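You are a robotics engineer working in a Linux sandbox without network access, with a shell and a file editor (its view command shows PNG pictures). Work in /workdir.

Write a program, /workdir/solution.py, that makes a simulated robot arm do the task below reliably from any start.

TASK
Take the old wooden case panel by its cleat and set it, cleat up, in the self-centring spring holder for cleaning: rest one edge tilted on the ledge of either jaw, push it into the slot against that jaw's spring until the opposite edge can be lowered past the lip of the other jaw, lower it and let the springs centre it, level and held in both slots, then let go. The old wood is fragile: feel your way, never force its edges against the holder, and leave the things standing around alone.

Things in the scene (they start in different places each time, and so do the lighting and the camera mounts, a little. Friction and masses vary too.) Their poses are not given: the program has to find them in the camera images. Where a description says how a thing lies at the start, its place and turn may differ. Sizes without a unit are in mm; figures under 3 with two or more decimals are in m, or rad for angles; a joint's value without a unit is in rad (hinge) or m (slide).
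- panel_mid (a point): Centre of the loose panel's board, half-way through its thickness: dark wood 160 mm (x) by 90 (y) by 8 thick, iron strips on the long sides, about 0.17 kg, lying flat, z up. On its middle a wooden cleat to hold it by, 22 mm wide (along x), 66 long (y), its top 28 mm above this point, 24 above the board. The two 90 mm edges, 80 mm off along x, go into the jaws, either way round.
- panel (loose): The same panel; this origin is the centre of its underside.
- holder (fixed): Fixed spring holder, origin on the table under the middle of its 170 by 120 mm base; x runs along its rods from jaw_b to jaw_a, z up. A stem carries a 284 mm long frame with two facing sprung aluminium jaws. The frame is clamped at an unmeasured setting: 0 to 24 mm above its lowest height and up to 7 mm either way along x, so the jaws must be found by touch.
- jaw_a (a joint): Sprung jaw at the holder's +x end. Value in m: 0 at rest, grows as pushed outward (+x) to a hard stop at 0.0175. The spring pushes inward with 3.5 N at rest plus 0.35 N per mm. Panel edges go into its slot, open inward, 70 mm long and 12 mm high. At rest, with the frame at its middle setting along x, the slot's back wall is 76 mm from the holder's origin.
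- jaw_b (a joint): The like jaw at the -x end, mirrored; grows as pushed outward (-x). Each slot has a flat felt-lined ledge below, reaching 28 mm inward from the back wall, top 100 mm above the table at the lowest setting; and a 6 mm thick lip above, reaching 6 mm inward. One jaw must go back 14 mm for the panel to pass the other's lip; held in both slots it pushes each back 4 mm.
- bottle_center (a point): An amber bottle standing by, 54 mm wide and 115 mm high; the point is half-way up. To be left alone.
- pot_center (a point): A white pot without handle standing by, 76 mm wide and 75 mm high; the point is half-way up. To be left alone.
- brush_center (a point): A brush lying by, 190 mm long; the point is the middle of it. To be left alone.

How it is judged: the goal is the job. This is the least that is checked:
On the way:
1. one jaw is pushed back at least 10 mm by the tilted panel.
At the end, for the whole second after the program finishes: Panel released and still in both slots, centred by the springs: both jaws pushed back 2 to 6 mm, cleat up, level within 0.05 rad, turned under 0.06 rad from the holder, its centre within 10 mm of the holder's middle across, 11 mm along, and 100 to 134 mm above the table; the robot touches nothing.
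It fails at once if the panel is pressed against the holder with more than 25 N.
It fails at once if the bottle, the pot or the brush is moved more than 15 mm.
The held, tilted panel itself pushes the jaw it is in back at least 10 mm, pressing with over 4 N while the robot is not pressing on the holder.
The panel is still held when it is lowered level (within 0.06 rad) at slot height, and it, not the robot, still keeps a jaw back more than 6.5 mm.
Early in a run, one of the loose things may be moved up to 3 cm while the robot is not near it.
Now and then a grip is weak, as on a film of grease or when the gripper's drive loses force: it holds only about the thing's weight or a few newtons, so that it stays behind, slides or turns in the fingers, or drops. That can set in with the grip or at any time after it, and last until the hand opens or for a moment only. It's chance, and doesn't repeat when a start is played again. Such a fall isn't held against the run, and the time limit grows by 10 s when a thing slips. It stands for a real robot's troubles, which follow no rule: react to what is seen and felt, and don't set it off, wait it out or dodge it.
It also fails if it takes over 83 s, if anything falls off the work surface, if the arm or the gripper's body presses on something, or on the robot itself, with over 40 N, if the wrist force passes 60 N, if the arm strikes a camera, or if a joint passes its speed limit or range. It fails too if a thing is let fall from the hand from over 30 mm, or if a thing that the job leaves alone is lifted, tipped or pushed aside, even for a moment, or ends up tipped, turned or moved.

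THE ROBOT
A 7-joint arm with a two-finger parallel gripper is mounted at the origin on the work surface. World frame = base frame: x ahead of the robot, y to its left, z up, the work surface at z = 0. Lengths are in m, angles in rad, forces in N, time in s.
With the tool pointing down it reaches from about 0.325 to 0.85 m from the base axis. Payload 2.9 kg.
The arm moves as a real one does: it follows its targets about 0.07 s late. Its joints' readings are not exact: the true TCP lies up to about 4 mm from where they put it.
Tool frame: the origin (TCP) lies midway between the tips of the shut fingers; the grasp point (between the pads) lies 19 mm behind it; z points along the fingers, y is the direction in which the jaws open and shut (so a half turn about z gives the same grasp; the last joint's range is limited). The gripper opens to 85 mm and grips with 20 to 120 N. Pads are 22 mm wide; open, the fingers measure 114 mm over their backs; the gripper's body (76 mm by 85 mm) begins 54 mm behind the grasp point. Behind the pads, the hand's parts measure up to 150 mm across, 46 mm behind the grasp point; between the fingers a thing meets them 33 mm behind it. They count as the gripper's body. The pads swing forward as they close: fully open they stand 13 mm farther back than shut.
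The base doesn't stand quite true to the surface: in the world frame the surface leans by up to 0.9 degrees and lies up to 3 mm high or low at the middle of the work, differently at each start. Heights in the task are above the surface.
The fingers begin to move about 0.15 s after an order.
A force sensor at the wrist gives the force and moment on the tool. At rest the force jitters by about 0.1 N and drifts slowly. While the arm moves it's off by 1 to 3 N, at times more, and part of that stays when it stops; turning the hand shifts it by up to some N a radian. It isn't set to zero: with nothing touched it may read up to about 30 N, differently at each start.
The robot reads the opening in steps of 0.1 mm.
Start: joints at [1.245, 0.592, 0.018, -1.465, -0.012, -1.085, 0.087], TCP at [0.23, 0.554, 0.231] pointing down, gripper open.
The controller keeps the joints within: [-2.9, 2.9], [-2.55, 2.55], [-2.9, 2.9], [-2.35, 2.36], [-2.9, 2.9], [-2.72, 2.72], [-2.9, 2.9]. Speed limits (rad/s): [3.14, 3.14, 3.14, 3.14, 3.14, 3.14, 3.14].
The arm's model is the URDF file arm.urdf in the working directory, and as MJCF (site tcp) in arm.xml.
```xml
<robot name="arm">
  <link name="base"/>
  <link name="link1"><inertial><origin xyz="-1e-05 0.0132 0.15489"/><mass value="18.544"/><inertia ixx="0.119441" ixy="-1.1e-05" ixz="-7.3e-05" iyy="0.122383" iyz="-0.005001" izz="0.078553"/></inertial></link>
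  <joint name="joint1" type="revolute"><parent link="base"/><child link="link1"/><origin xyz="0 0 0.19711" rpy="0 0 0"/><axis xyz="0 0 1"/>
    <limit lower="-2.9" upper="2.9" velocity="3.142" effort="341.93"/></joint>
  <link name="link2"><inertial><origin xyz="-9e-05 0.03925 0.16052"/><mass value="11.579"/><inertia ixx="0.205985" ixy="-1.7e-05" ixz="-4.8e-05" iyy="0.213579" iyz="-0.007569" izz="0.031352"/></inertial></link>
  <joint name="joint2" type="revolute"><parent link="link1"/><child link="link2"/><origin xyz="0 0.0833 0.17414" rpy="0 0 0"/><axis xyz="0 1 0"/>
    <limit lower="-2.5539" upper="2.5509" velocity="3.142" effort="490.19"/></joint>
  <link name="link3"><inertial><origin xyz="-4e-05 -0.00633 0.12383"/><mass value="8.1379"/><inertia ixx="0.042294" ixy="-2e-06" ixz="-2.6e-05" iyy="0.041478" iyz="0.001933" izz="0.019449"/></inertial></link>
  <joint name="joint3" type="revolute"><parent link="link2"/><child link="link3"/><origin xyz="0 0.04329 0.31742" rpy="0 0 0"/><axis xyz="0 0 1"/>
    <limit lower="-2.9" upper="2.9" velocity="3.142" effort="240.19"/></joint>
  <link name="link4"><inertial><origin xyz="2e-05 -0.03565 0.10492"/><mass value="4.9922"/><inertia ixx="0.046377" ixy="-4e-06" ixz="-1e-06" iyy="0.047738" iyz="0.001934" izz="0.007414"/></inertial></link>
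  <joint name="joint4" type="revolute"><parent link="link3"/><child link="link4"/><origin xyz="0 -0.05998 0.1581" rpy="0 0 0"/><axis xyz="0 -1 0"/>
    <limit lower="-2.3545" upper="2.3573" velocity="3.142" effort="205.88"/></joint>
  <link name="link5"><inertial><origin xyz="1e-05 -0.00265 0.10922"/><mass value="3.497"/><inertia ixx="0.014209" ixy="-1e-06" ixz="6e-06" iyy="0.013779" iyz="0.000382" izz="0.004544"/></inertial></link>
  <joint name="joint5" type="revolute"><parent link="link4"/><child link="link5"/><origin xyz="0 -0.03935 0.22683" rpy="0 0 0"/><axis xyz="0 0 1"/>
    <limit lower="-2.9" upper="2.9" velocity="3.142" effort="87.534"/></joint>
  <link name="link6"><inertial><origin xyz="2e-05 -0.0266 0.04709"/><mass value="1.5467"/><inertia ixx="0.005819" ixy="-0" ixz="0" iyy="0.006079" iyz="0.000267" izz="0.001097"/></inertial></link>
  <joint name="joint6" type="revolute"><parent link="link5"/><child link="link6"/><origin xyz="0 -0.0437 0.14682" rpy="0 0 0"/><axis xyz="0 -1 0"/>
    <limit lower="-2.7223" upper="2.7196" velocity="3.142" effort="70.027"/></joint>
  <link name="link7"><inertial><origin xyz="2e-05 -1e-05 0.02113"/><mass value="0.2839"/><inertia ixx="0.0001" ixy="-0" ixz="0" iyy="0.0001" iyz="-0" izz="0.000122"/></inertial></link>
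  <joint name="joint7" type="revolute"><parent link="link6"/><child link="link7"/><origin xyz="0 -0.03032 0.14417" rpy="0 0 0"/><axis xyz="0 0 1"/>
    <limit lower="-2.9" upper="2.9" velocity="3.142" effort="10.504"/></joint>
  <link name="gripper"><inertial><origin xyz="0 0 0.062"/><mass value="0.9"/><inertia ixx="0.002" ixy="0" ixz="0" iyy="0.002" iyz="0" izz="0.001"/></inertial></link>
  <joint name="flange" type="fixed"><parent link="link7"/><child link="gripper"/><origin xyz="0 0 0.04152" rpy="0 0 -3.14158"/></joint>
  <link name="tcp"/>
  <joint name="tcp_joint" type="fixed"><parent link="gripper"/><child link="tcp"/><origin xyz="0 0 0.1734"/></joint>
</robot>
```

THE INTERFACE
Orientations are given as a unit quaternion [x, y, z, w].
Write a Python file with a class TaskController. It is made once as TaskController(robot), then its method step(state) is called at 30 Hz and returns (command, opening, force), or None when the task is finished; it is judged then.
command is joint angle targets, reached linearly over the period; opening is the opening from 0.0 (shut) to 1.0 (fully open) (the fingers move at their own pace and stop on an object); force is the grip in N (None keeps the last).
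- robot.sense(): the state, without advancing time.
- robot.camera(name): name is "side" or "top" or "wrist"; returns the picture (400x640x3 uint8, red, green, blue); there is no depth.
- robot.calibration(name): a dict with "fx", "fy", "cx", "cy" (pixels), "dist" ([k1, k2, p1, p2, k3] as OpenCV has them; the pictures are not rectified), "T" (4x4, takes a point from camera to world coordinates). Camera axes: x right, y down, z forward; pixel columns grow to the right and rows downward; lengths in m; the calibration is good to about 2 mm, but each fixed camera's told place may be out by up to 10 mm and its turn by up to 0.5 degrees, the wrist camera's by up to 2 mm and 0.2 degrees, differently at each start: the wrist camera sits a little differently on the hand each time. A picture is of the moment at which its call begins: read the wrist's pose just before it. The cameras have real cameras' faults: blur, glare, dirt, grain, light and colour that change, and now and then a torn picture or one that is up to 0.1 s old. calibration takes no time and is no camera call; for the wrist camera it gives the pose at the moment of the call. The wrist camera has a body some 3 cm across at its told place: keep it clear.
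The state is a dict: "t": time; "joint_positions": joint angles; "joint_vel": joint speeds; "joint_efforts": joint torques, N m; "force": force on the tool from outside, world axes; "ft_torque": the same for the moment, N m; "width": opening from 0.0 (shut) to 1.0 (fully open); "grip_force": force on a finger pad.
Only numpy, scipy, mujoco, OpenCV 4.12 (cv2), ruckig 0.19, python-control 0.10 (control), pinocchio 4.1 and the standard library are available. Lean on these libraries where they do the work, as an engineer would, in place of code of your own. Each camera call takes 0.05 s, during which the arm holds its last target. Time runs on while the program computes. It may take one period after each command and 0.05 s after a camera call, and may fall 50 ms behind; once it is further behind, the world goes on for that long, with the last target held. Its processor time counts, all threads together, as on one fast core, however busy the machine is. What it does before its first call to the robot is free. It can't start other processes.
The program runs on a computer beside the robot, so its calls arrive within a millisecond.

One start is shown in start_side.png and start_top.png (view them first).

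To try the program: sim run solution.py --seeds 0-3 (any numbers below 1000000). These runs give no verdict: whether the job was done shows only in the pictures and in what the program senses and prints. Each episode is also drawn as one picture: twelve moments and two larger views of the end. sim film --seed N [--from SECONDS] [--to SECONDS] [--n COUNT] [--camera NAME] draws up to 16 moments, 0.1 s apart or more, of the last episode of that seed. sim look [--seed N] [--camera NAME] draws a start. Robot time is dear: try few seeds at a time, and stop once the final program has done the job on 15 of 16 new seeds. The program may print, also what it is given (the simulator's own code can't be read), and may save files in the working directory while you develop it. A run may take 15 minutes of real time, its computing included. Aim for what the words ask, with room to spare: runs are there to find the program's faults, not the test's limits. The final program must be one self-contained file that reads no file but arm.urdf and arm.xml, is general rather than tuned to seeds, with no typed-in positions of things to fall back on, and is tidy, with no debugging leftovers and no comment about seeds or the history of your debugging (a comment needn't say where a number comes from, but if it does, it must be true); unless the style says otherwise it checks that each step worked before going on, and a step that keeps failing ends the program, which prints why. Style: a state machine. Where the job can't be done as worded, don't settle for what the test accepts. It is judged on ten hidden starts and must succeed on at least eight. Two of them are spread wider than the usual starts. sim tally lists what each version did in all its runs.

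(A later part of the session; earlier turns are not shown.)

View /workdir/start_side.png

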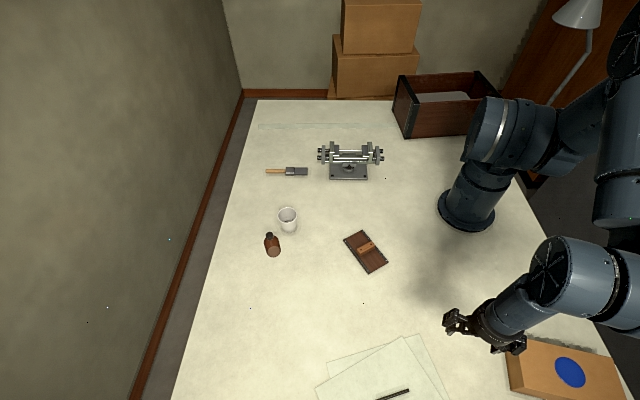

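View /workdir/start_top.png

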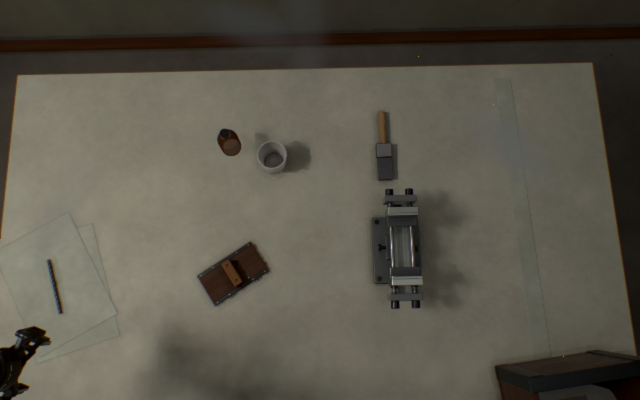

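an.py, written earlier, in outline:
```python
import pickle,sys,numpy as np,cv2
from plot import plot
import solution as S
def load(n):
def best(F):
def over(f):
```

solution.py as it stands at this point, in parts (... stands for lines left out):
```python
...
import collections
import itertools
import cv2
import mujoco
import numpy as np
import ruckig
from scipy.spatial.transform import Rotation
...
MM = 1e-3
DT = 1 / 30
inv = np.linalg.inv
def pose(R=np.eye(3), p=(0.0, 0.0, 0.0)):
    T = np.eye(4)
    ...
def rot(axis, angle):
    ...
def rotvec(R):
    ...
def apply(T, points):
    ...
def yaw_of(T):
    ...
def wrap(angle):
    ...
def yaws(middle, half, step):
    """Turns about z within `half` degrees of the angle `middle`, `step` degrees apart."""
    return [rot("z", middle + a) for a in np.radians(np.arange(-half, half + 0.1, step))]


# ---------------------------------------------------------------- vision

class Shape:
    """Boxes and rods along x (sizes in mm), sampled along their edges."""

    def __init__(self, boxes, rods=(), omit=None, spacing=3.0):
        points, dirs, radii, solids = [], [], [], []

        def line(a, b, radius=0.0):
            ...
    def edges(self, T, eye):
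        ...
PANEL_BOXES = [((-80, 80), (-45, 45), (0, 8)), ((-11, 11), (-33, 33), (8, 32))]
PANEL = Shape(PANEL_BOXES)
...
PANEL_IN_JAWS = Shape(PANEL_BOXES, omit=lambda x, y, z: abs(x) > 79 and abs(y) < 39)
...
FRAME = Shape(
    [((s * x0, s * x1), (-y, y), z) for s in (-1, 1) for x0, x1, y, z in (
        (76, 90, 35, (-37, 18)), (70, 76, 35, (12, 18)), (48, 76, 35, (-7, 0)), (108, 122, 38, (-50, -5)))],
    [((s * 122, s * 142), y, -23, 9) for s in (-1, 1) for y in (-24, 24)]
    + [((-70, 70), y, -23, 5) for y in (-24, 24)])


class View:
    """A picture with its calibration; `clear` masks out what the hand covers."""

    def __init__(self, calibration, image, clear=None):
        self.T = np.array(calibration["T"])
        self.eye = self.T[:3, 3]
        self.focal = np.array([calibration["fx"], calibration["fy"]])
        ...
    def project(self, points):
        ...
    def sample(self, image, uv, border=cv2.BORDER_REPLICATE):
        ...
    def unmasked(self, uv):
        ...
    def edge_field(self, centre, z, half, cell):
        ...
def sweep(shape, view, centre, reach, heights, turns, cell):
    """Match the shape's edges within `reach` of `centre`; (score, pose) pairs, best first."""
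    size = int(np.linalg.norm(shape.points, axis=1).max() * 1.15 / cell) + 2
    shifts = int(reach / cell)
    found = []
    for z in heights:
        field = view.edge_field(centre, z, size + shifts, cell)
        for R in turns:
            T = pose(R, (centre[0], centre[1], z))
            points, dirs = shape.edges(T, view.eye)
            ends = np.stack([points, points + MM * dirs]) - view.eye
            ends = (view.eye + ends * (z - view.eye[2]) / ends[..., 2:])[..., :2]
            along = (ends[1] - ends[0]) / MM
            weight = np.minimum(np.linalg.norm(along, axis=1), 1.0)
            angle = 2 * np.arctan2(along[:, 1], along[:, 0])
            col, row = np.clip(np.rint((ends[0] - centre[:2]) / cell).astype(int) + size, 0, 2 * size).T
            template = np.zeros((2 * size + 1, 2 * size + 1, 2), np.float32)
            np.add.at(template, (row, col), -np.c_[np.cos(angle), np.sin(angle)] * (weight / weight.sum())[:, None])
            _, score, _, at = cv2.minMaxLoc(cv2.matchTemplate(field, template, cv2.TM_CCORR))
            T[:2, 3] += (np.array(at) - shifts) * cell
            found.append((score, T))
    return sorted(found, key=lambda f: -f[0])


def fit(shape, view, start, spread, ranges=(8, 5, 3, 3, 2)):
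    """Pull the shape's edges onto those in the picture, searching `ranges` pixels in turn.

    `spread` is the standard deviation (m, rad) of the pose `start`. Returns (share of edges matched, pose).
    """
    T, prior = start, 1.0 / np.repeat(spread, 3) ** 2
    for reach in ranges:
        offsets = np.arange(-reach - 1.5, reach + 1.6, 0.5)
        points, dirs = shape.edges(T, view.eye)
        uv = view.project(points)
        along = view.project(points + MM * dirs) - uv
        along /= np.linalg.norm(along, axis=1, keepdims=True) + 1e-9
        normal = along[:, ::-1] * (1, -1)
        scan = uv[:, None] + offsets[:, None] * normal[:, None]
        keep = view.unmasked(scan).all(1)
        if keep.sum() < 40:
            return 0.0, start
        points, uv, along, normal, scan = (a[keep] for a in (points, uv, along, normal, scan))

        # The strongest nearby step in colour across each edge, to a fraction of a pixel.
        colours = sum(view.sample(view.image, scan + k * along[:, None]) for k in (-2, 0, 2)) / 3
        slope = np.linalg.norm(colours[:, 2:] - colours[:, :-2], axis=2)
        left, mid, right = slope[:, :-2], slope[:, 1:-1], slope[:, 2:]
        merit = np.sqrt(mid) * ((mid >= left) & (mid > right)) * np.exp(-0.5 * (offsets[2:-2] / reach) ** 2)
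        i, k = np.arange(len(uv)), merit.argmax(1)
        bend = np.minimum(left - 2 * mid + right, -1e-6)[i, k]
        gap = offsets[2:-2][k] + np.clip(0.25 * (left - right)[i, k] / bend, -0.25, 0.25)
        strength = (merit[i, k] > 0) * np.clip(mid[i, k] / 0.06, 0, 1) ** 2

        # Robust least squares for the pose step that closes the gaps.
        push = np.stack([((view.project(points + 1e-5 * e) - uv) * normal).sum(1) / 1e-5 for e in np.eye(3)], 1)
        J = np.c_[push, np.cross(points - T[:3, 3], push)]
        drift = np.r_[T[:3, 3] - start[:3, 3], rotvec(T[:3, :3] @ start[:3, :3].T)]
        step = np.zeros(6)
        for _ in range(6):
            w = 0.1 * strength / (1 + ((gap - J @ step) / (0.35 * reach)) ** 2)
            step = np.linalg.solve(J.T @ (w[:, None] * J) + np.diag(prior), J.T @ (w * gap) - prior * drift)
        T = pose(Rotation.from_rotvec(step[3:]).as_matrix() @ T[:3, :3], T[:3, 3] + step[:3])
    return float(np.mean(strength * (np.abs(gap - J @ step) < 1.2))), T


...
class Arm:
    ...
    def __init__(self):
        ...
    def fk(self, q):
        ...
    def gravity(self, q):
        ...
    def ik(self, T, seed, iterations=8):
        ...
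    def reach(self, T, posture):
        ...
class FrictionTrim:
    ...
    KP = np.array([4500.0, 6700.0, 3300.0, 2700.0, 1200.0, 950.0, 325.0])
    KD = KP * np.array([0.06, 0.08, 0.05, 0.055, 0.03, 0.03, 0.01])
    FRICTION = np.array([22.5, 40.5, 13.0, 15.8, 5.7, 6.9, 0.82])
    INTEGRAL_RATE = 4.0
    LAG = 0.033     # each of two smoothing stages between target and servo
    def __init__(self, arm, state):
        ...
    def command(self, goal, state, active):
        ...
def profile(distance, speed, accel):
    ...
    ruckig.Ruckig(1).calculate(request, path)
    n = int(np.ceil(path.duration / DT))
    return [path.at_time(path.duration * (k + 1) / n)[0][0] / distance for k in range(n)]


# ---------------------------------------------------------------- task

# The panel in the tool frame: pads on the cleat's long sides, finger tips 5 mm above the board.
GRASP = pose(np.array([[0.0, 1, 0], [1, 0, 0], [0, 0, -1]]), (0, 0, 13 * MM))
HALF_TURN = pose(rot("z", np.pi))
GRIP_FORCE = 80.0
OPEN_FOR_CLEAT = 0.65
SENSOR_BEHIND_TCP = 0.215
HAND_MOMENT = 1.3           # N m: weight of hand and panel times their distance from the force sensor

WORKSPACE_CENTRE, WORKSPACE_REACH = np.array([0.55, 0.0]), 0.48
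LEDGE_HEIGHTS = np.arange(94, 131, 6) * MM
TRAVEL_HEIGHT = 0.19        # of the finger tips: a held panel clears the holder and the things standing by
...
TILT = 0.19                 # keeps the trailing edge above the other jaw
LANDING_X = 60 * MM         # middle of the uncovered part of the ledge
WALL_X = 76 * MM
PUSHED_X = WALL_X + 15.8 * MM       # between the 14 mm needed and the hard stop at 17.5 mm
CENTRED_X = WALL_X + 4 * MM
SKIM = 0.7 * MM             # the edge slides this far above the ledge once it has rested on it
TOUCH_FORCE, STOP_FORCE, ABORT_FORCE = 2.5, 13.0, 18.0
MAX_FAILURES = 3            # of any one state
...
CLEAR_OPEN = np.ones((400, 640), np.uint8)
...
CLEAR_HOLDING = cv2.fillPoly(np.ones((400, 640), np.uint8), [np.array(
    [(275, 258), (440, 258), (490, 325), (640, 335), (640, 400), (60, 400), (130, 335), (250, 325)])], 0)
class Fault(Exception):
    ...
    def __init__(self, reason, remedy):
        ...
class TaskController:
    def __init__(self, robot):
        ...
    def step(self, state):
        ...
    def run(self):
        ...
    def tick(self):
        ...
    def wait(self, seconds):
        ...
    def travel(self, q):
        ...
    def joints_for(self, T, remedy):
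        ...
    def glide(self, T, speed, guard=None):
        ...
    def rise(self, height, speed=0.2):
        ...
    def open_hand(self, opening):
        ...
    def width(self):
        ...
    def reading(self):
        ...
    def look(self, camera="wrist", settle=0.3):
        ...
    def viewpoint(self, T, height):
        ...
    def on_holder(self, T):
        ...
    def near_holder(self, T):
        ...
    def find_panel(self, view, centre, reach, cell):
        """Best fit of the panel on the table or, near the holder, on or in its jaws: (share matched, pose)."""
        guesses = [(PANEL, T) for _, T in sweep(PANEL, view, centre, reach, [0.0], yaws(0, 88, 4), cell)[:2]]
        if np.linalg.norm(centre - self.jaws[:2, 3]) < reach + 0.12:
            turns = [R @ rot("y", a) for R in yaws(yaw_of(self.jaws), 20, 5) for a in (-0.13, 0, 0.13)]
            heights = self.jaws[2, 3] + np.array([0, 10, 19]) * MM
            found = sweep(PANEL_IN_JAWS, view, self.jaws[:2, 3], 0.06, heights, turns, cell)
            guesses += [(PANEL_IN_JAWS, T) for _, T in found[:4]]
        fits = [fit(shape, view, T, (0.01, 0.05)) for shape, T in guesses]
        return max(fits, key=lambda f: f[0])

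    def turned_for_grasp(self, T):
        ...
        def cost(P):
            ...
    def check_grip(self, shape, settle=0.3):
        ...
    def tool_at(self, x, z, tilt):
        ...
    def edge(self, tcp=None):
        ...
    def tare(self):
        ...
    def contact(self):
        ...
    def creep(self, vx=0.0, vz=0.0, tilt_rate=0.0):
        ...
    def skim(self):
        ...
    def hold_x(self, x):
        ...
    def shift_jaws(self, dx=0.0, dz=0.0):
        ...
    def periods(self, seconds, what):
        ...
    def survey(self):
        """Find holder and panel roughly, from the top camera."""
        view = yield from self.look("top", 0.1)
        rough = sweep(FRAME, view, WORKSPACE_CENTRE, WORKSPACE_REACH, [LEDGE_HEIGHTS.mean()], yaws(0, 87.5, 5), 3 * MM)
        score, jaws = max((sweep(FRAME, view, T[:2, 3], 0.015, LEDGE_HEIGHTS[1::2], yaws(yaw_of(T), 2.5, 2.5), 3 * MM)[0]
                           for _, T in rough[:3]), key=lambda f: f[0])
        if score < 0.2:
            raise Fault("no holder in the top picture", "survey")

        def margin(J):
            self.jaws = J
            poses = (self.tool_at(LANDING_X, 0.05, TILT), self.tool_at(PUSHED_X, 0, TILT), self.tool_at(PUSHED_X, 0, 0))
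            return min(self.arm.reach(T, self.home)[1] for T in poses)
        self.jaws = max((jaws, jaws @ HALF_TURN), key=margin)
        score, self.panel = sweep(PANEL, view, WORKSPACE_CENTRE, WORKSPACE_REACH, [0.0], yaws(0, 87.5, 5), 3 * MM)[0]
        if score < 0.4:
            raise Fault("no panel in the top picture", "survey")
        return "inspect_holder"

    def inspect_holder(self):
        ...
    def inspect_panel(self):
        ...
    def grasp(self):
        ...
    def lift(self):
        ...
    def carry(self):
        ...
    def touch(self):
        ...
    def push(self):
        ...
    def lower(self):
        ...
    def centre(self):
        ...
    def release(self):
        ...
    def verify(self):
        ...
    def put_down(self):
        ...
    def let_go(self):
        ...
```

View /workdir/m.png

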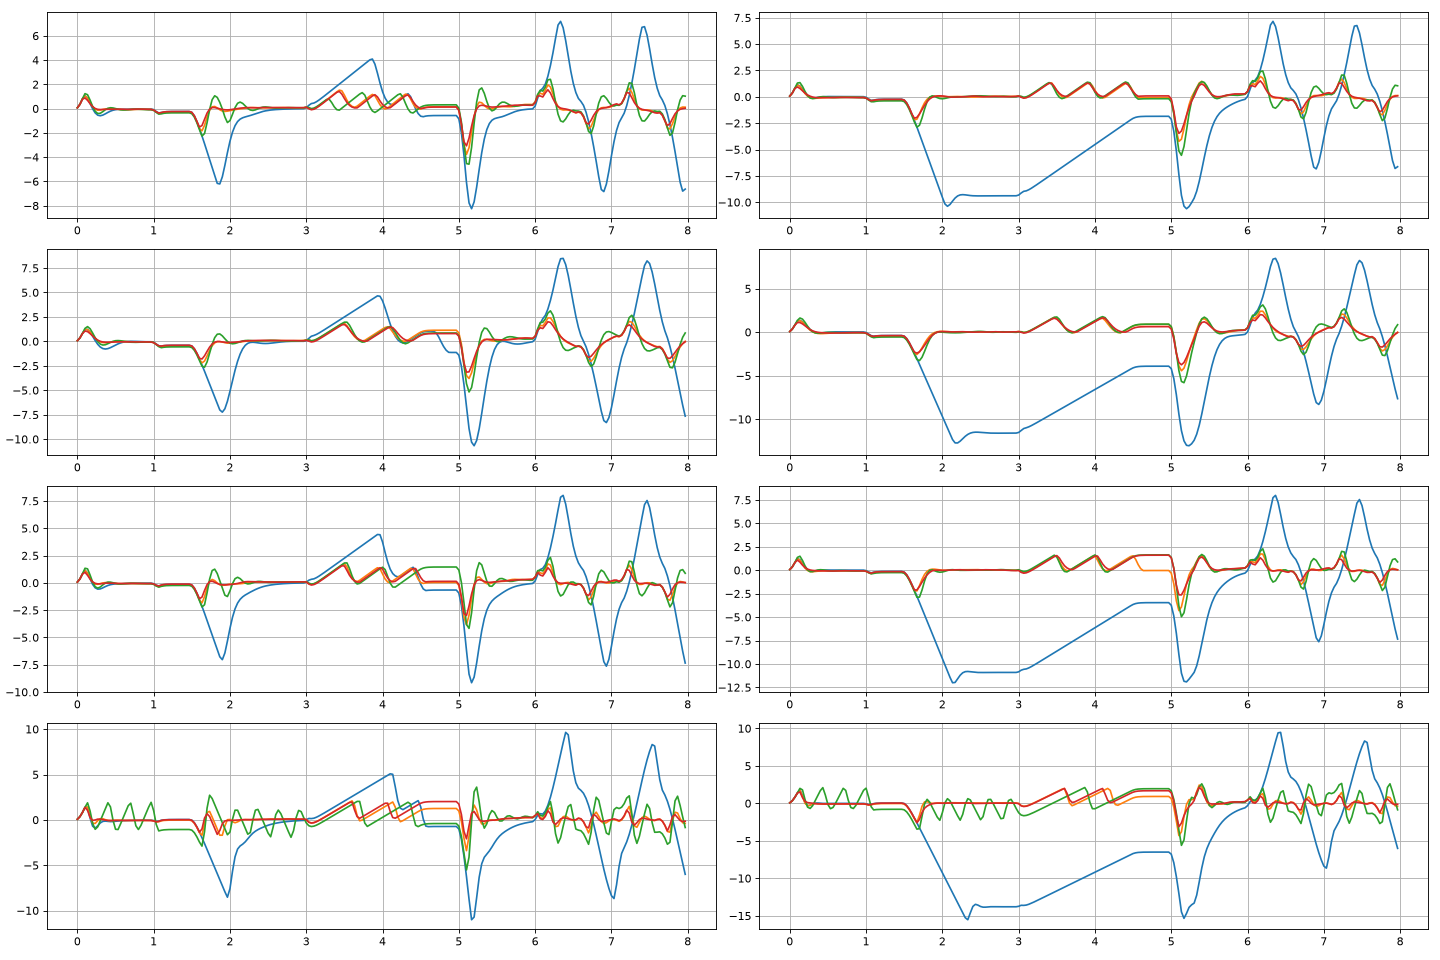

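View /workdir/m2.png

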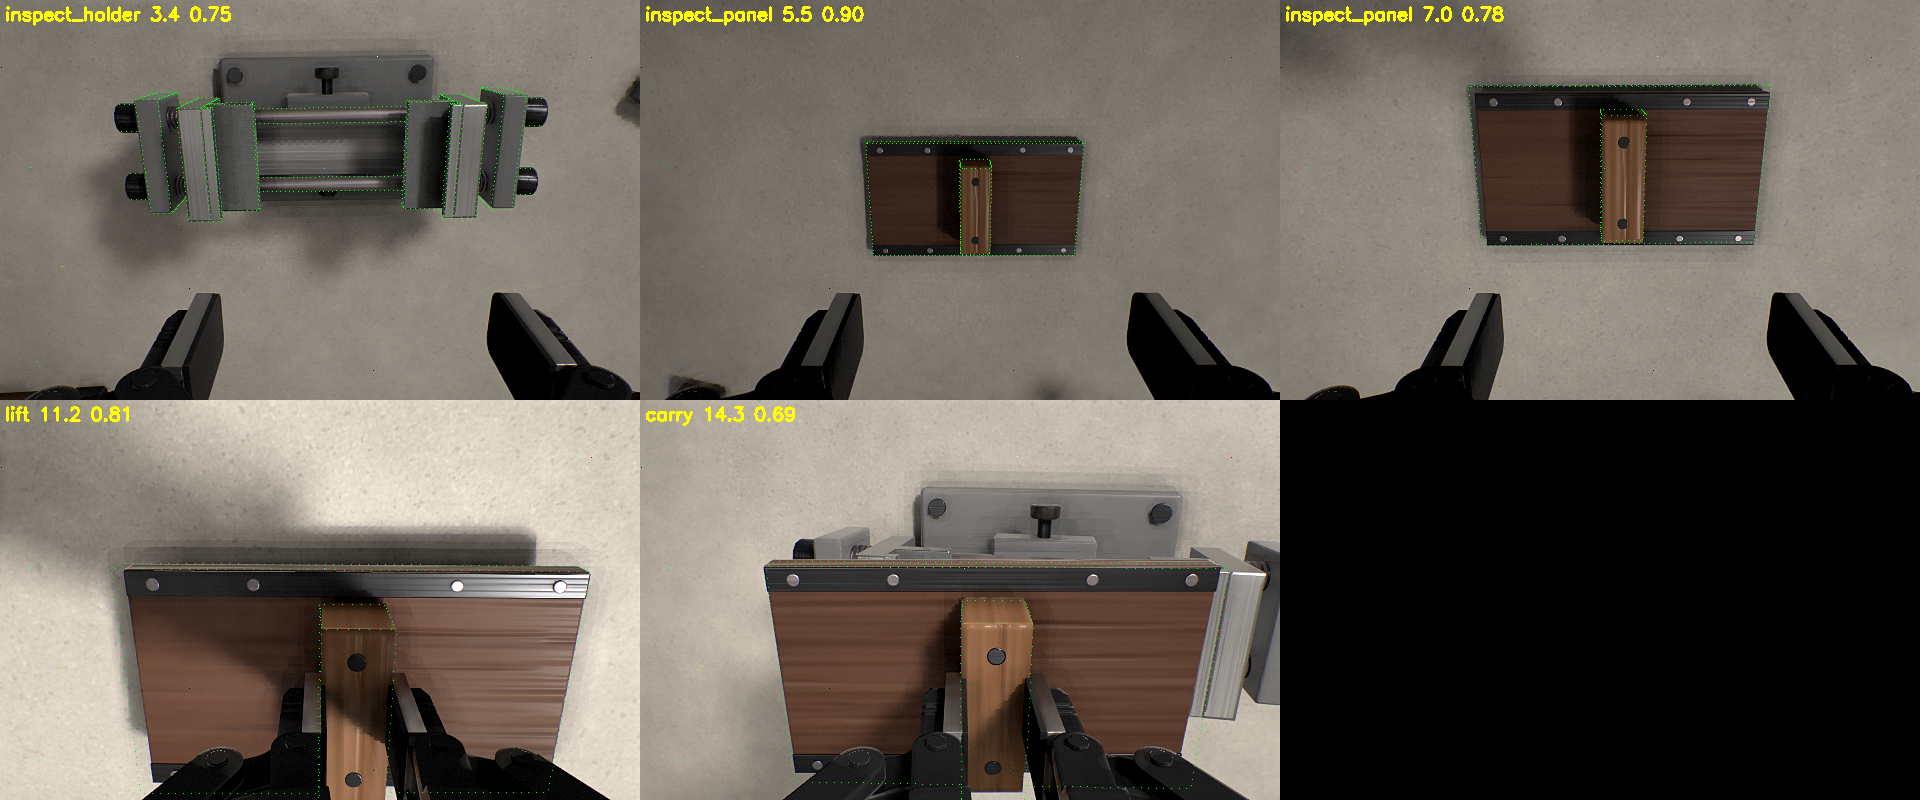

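```bash
cd /workdir; cat > t6.py <<'E'
from an import *
pics=pickle.load(open('data/geo3.pkl','rb'))['pics'];out=[]
for i in(1,2):
    v=S.View(*pics[i][:2]);sh,T=S.fit(S.PANEL,v,S.pose(S.rot('z',1.357),(.5273,.1578,0)),(.01,.03))
    X,Y=np.meshgrid(np.arange(-90,90,.1),np.arange(50,-50,-.1));im=np.exp(v.sample(v.image,v.project(S.apply(T,np.dstack([X,Y,X*0+8])*1e-3))))
    im=np.clip(im*1.5,0,255).astype('u1')[:,:,::-1].copy()
    for k in range(0,1800,100):im[::6,k]=(0,255,0)
    for k in range(0,1000,50):im[k,::12]=(0,255,0)
    out.append(im)
cv2.imwrite('m.png',out[0])
L,F=load(3);o=[]
for f in best(F)[2:]:
    v=S.View(*f[2]);a=v.image;o.append(cv2.cvtColor(np.clip((a[...,0]-a[...,1])*400+60,0,255).astype('u1'),cv2.COLOR_GRAY2BGR))
mont(o)
for l in L[300:480:6]:print(round(l['t'],1),l['tag'],round(l['width']*85,1),round(l['grip_force']),l['force'],l['tcp'][2,3].round(4))
E
python t6.py
```

View /workdir/m.png

View /workdir/m2.png

```text
11.9 lift 19.0 80 [ 2.13  0.74 -2.29] 0.0879
12.1 lift 19.0 80 [ 2.1  -0.31 -1.25] 0.128
12.3 lift 19.0 80 [ 1.23 -0.86 -1.25] 0.1661
12.5 lift 19.0 80 [ 1.67 -0.05 -1.36] 0.1877
12.7 carry 19.0 80 [ 1.08 -0.32 -2.59] 0.1902
12.9 carry 19.0 80 [ 3.49  2.5  -1.85] 0.1904
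13.1 carry 19.0 80 [ 2.46  1.56 -2.1 ] 0.1885
13.3 carry 19.0 80 [ 1.9  -0.2   1.57] 0.1854
13.5 carry 19.0 80 [ 0.04 -2.21 -5.38] 0.1824
13.7 carry 19.0 80 [ 1.75 -2.04 -1.22] 0.1807
13.9 carry 19.0 80 [ 1.65 -0.72 -1.96] 0.1798
14.1 carry 19.0 80 [ 2.65  0.52 -2.24] 0.1787
14.3 carry 19.0 80 [ 3.01  0.46 -2.3 ] 0.1786
14.7 carry 19.0 80 [ 2.7   0.27 -2.15] 0.1784
14.9 carry 19.0 80 [ 2.64  0.24 -1.76] 0.1743
15.1 carry 19.0 80 [ 2.15 -0.05 -2.15] 0.1665
15.3 carry 19.0 80 [ 1.97 -0.26 -1.72] 0.1587
15.5 carry 19.0 80 [ 2.73  0.08 -2.07] 0.1508
15.7 carry 19.0 80 [ 3.27  0.23 -2.17] 0.1437
15.9 carry 19.0 81 [2.27 0.43 3.68] 0.1409
```

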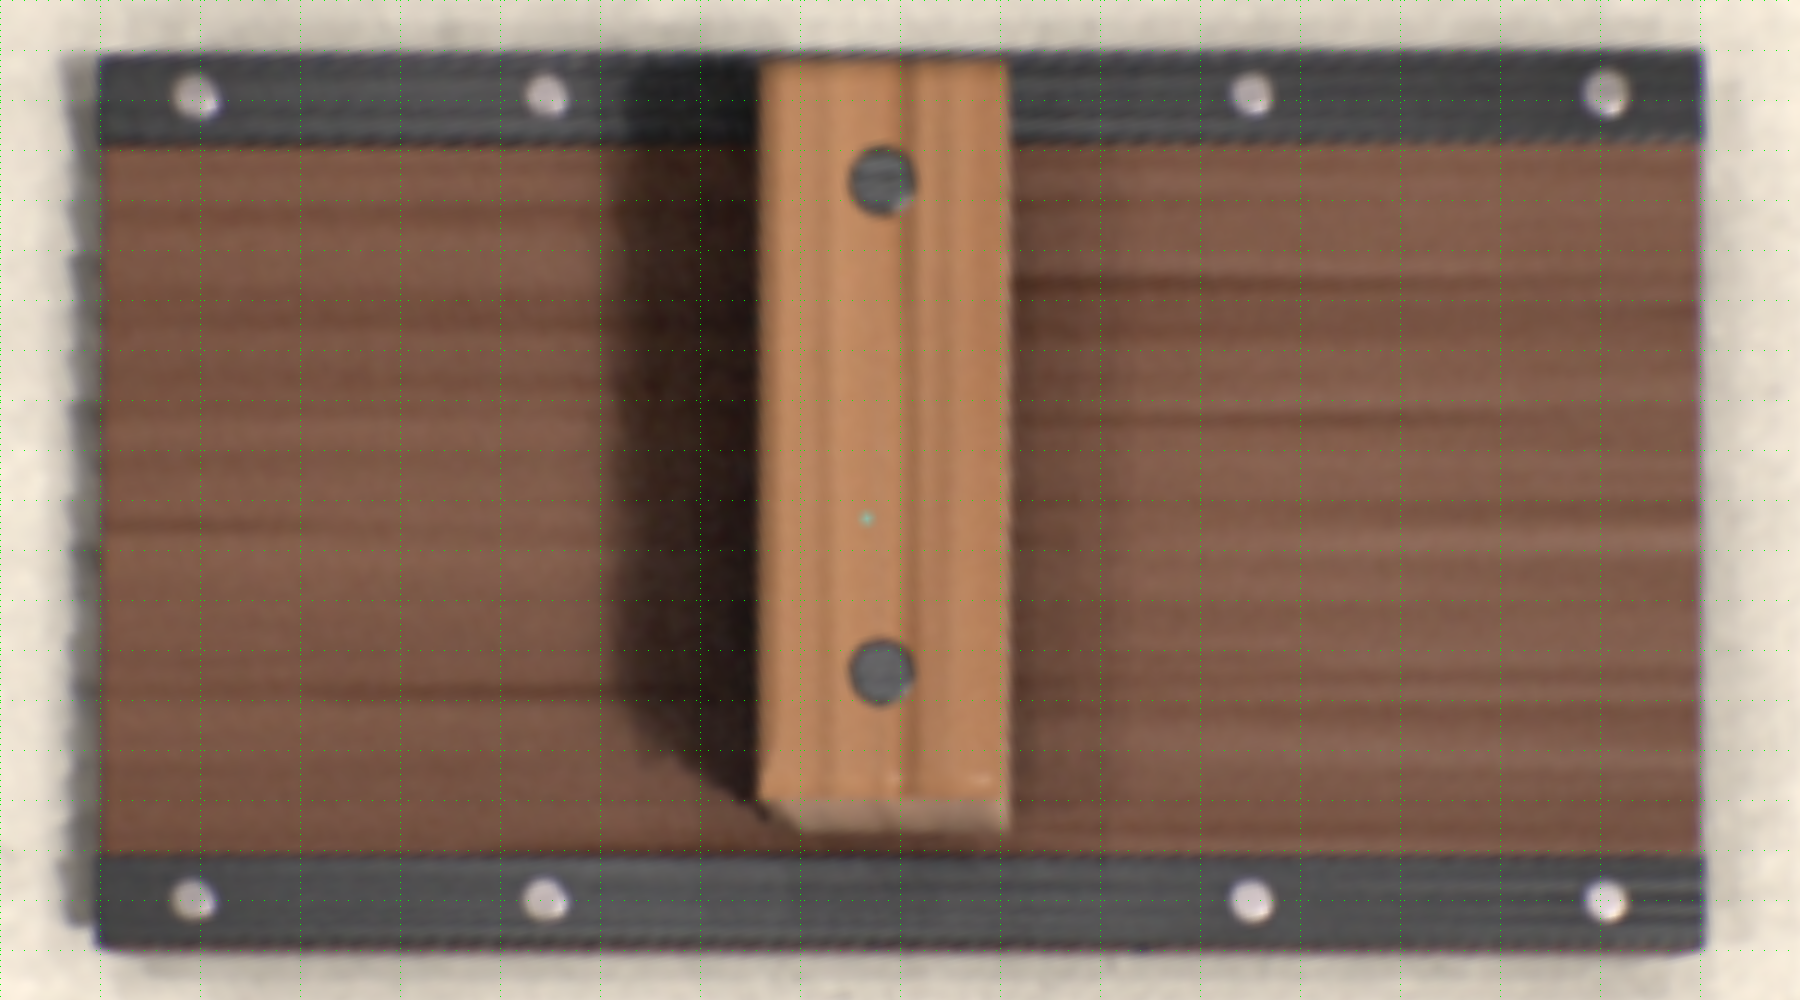

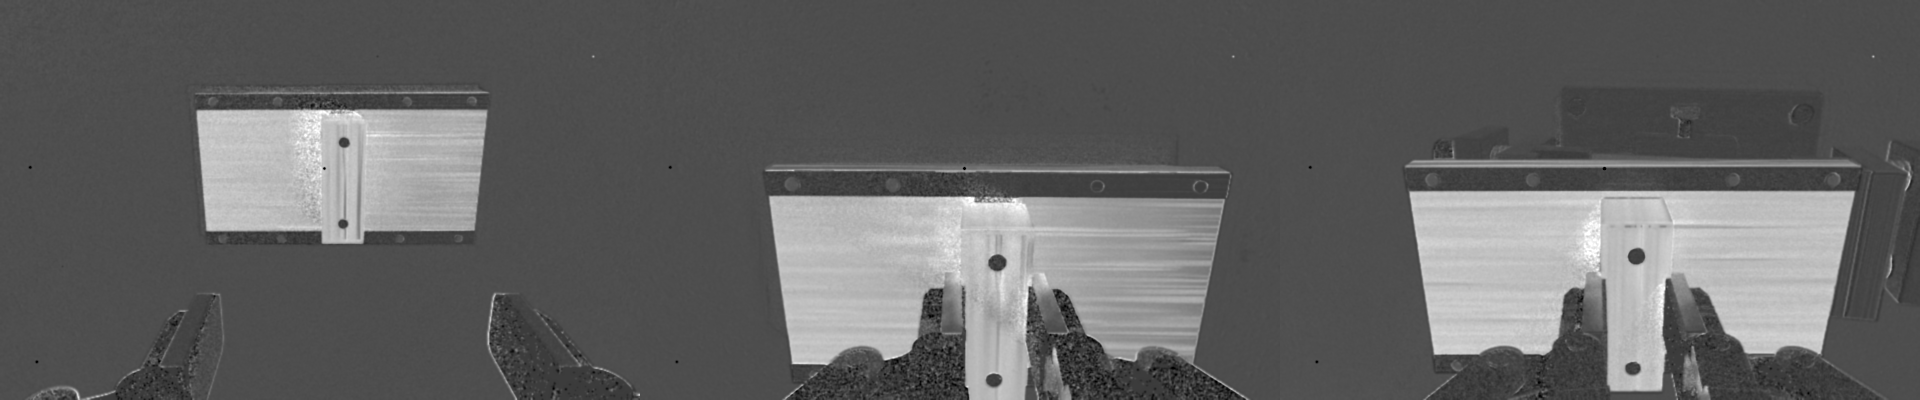

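```bash
cd /workdir; python - <<'E'
s=open('/workdir/solution.py').read()
a=s.index('class Shape:');b=s.index('class View:')
s=s[:a]+'''# A sample of a model's edge, in mm. `radius` offsets it to a rod's outline, `wood` says that wood lies to its
# left and bare metal or background to its right, `small` that it belongs to a detail easily mistaken from afar.
Edge = collections.namedtuple("Edge", "point direction radius wood small", defaults=(0.0, False, False))


def line(a, b, radius=0.0, wood=False):
    a, b = np.array(a, float), np.array(b, float)
    length = np.linalg.norm(b - a)
    n = int(length / 3)
    return [Edge(a + (k + 0.5) / n * (b - a), (b - a) / length, radius, wood) for k in range(n)]


def circle(centre, radius, wood=False):
    return [Edge(np.add(centre, (radius * np.cos(a), radius * np.sin(a), 0)), (np.sin(a), -np.cos(a), 0), 0.0, wood, True)
            for a in np.arange(8) * np.pi / 4]


def outline(*boxes):
    return [edge for box in boxes for a, b in itertools.combinations(itertools.product(*box), 2)
            if np.count_nonzero(np.subtract(a, b)) == 1 for edge in line(a, b)]


class Shape:
    """Edge samples, and the boxes (ranges of x, y, z in mm) that can hide them."""

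    def __init__(self, edges, boxes):
        points, self.dirs, radii, self.wood, self.small = map(np.array, zip(*edges))
        self.points, self.radii = points * MM, radii * MM
        self.lo, self.hi = (np.min(boxes, axis=2) + 0.2) * MM, (np.max(boxes, axis=2) - 0.2) * MM

    def edges(self, T, eye):
        """World points, directions and indices of the samples seen from `eye` with the shape at T."""
        eye = apply(inv(T), eye)
        side = np.cross(self.dirs, eye - self.points)
        points = self.points + side * (self.radii / (np.linalg.norm(side, axis=1) + 1e-9))[:, None]
        step = 1.0 / (eye - points + 1e-9)[:, None]
        a, b = (self.lo - points[:, None]) * step, (self.hi - points[:, None]) * step
        seen = np.flatnonzero(~(np.maximum(np.minimum(a, b).max(2), 0.0) < np.maximum(a, b).min(2)).any(1))
        return apply(T, points[seen]), self.dirs[seen] @ T[:3, :3].T, seen


def panel_shapes():
    """Origin at the centre of the underside. The outline serves to find the panel; the marks on its face, which
    shadows cannot mimic, to measure it, with or without the ends that the jaws' lips may cover."""
    board, cleat = ((-80, 80), (-45, 45), (0, 8)), ((-11, 11), (-33, 33), (8, 32))
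    marks, ends = outline(((-11, 11), (-33, 33), (32, 32.001)))[:0], []
    for s in (-1, 1):
        marks += line((s * 72, s * 35.5, 8), (-s * 72, s * 35.5, 8), wood=True)
        marks += line((s * 11, -33, 32), (s * 11, 33, 32)) + line((-11, s * 33, 32), (11, s * 33, 32))
        marks += circle((0, s * 22, 32), 3.1, wood=True)
        for x in (-70.5, -35.3, 35.3, 70.5):
            marks += circle((x, s * 40.2, 9), 2.2)
        ends += line((s * 80, -s * 35, 8), (s * 80, s * 35, 8), wood=True)
    return (Shape(edges, (board, cleat)) for edges in (outline(board, cleat), marks + ends, marks))


def frame_shape():
    """Jaws, end plates, rods and knobs. Origin midway between the jaws at rest, level with the ledges."""
    boxes = [((s * x0, s * x1), (-y, y), z) for s in (-1, 1) for x0, x1, y, z in (
        (76, 90, 35, (-37, 18)), (70, 76, 35, (12, 18)), (48, 76, 35, (-7, 0)), (108, 122, 38, (-50, -5)))]
    edges = outline(*boxes)
    for y in (-24, 24):
        for x0, x1, r in ((-142, -122, 9), (-70, 70, 5), (122, 142, 9)):
            edges += line((x0, y, -23), (x1, y, -23), r) + line((x0, y, -23), (x1, y, -23), -r)
            boxes.append(((x0, x1), (y - 0.7 * r, y + 0.7 * r), (-23 - 0.7 * r, -23 + 0.7 * r)))
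    return Shape(edges, boxes)


PANEL_OUTLINE, PANEL, PANEL_IN_JAWS = panel_shapes()
FRAME = frame_shape()


'''.replace("outline(((-11, 11), (-33, 33), (32, 32.001)))[:0], []","[], []")+s[b:]
s=s.replace('''            points, dirs = shape.edges(T, view.eye)
            ends''','''            points, dirs, _ = shape.edges(T, view.eye)
            ends''').replace('''        points, dirs = shape.edges(T, view.eye)
        uv =''','''        points, dirs, index = shape.edges(T, view.eye)
        uv =''').replace('''        keep = view.unmasked(scan).all(1)
''','''        keep = view.unmasked(scan).all(1) & ~(shape.small[index] & (reach > 5))
''').replace('''points, uv, along, normal, scan = (a[keep] for a in (points, uv, along, normal, scan))''','''points, uv, along, normal, scan, index = (a[keep] for a in (points, uv, along, normal, scan, index))''')
s=s.replace('''        slope = np.linalg.norm(colours[:, 2:] - colours[:, :-2], axis=2)
''','''        change = colours[:, 2:] - colours[:, :-2]
        reddening = np.maximum(change @ (2.0, -1.3, -0.7), 0)
        slope = np.where(shape.wood[index, None], reddening, np.linalg.norm(change, axis=2))
''').replace("for k in (-2, 0, 2)) / 3","for k in (-1.5, 0, 1.5)) / 3")
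s=s.replace("sweep(PANEL,","sweep(PANEL_OUTLINE,").replace("sweep(PANEL_IN_JAWS,","sweep(PANEL_OUTLINE,")
s=s.replace("(0, 0, 13 * MM))","(0, 0, 11.5 * MM))").replace("finger tips 5 mm above","finger tips 3.5 mm above")
open('/workdir/solution.py','w').write(s)
E
cat > t7.py <<'E'
from an import *
from solution import *
def show(T):return T[:3,3]*1e3,np.degrees(Rotation.from_matrix(T[:3,:3]).as_euler('xyz'))
pics=pickle.load(open('data/geo3.pkl','rb'))['pics']
for i in(1,2,3):
  for sh in(PANEL,PANEL_IN_JAWS):
    q,T=fit(sh,View(*pics[i][:2],CLEAR_OPEN),pose(rot('z',1.34),(.5293,.1558,0.004)),(.01,.03),(12,8,5,3,2));print(round(q,2),*show(T))
L,F=load(3);o=[]
for f in best(F)[1:]:
  for sh in(PANEL,PANEL_IN_JAWS):
    r=fit(sh,View(*f[2]),f[4],(.005,.03),(14,8,5,3,2));print(f[0],round(r[0],2),*show(r[1] if f[0][0]=='i' else inv(GRASP)@inv(f[6])@r[1]))
  o.append(over(f[:5]+(r,)))
for p in [p for p in pickle.load(open('data/probe2.pkl','rb'))['pics'] if len(p)==4][5:]:
  for sh in(PANEL,PANEL_IN_JAWS):
    r=fit(sh,View(*p[:2],CLEAR_HOLDING),p[2]@GRASP,(.005,.03),(14,8,5,3,2));print(p[3],round(r[0],2),*show(inv(GRASP)@inv(p[2])@r[1]))
mont(o,n=2)
E
python t7.py
```

View /workdir/m2.png

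```text
0.91 [527.15 157.64  -0.74] [ 0.29 -0.16 77.65]
0.94 [527.37 157.76   0.1 ] [ 0.09 -0.28 77.63]
0.86 [526.95 157.53   0.72] [-0.24 -0.36 77.48]
0.83 [527.52 157.55   1.22] [-0.32 -0.27 77.52]
0.95 [526.37 159.13  -0.15] [-0.46  0.06 77.97]
0.94 [526.38 159.57  -0.33] [-0.45 -0.37 77.85]
inspect_panel 0.96 [529.35 156.35  -1.12] [-0.92  0.26 77.54]
inspect_panel 0.96 [529.1  156.55  -0.3 ] [-0.72 -0.03 77.61]
inspect_panel 0.98 [529.2  157.26  -0.39] [-1.06  0.13 77.58]
inspect_panel 0.96 [528.99 157.49   0.46] [-0.78 -0.31 77.69]
lift 0.93 [ 1.04 -4.07 -8.54] [-0.14 -1.1   0.01]
lift 0.87 [ 0.78 -3.73 -7.26] [-0.4  -0.95 -0.04]
carry 0.65 [-0.53 -0.24 -2.54] [-1.12  0.7  -0.22]
carry 0.8 [-1.77 -1.33 -6.21] [-0.83  1.87 -0.61]
close 0.94 [ 0.78 -3.56 -5.88] [-0.58 -0.66  0.06]
close 0.92 [ 0.73 -3.4  -5.31] [-0.66 -0.69  0.07]
lift 0.95 [ 0.73 -3.65 -6.24] [-0.51 -0.67  0.14]
lift 0.93 [ 0.69 -3.43 -5.42] [-0.65 -0.73  0.16]
carry 0.91 [ 0.89 -3.36 -5.25] [-0.81 -0.93  0.18]
carry 0.89 [ 0.68 -3.47 -5.79] [-0.61 -0.48  0.  ]
push 0.84 [ 1.44 -2.43 -2.35] [-0.72 -1.66  0.53]
push 0.96 [ 0.54 -3.51 -6.  ] [-0.32 -0.39  0.1 ]
lower 0.83 [ 1.98 -2.52 -2.25] [-0.91 -2.14  0.35]
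lower 0.89 [ 0.58 -3.43 -5.56] [-0.39 -0.83 -0.11]
centre 0.95 [ 1.02 -3.76 -6.56] [-0.44 -1.19  0.02]
centre 0.86 [-0.36 -2.62 -3.05] [-0.58 -0.14 -0.41]
open 0.74 [-0.05  0.81 -3.06] [-0.43 -3.52  1.22]
open 0.94 [-1.79 -0.61 -7.44] [-0.52 -0.69  0.33]
away 0.1 [-1.45 -1.07  1.67] [ 0.5  -0.34 -0.54]
away 0.13 [-1.45 -1.06  1.73] [ 0.51 -0.32 -0.54]
```

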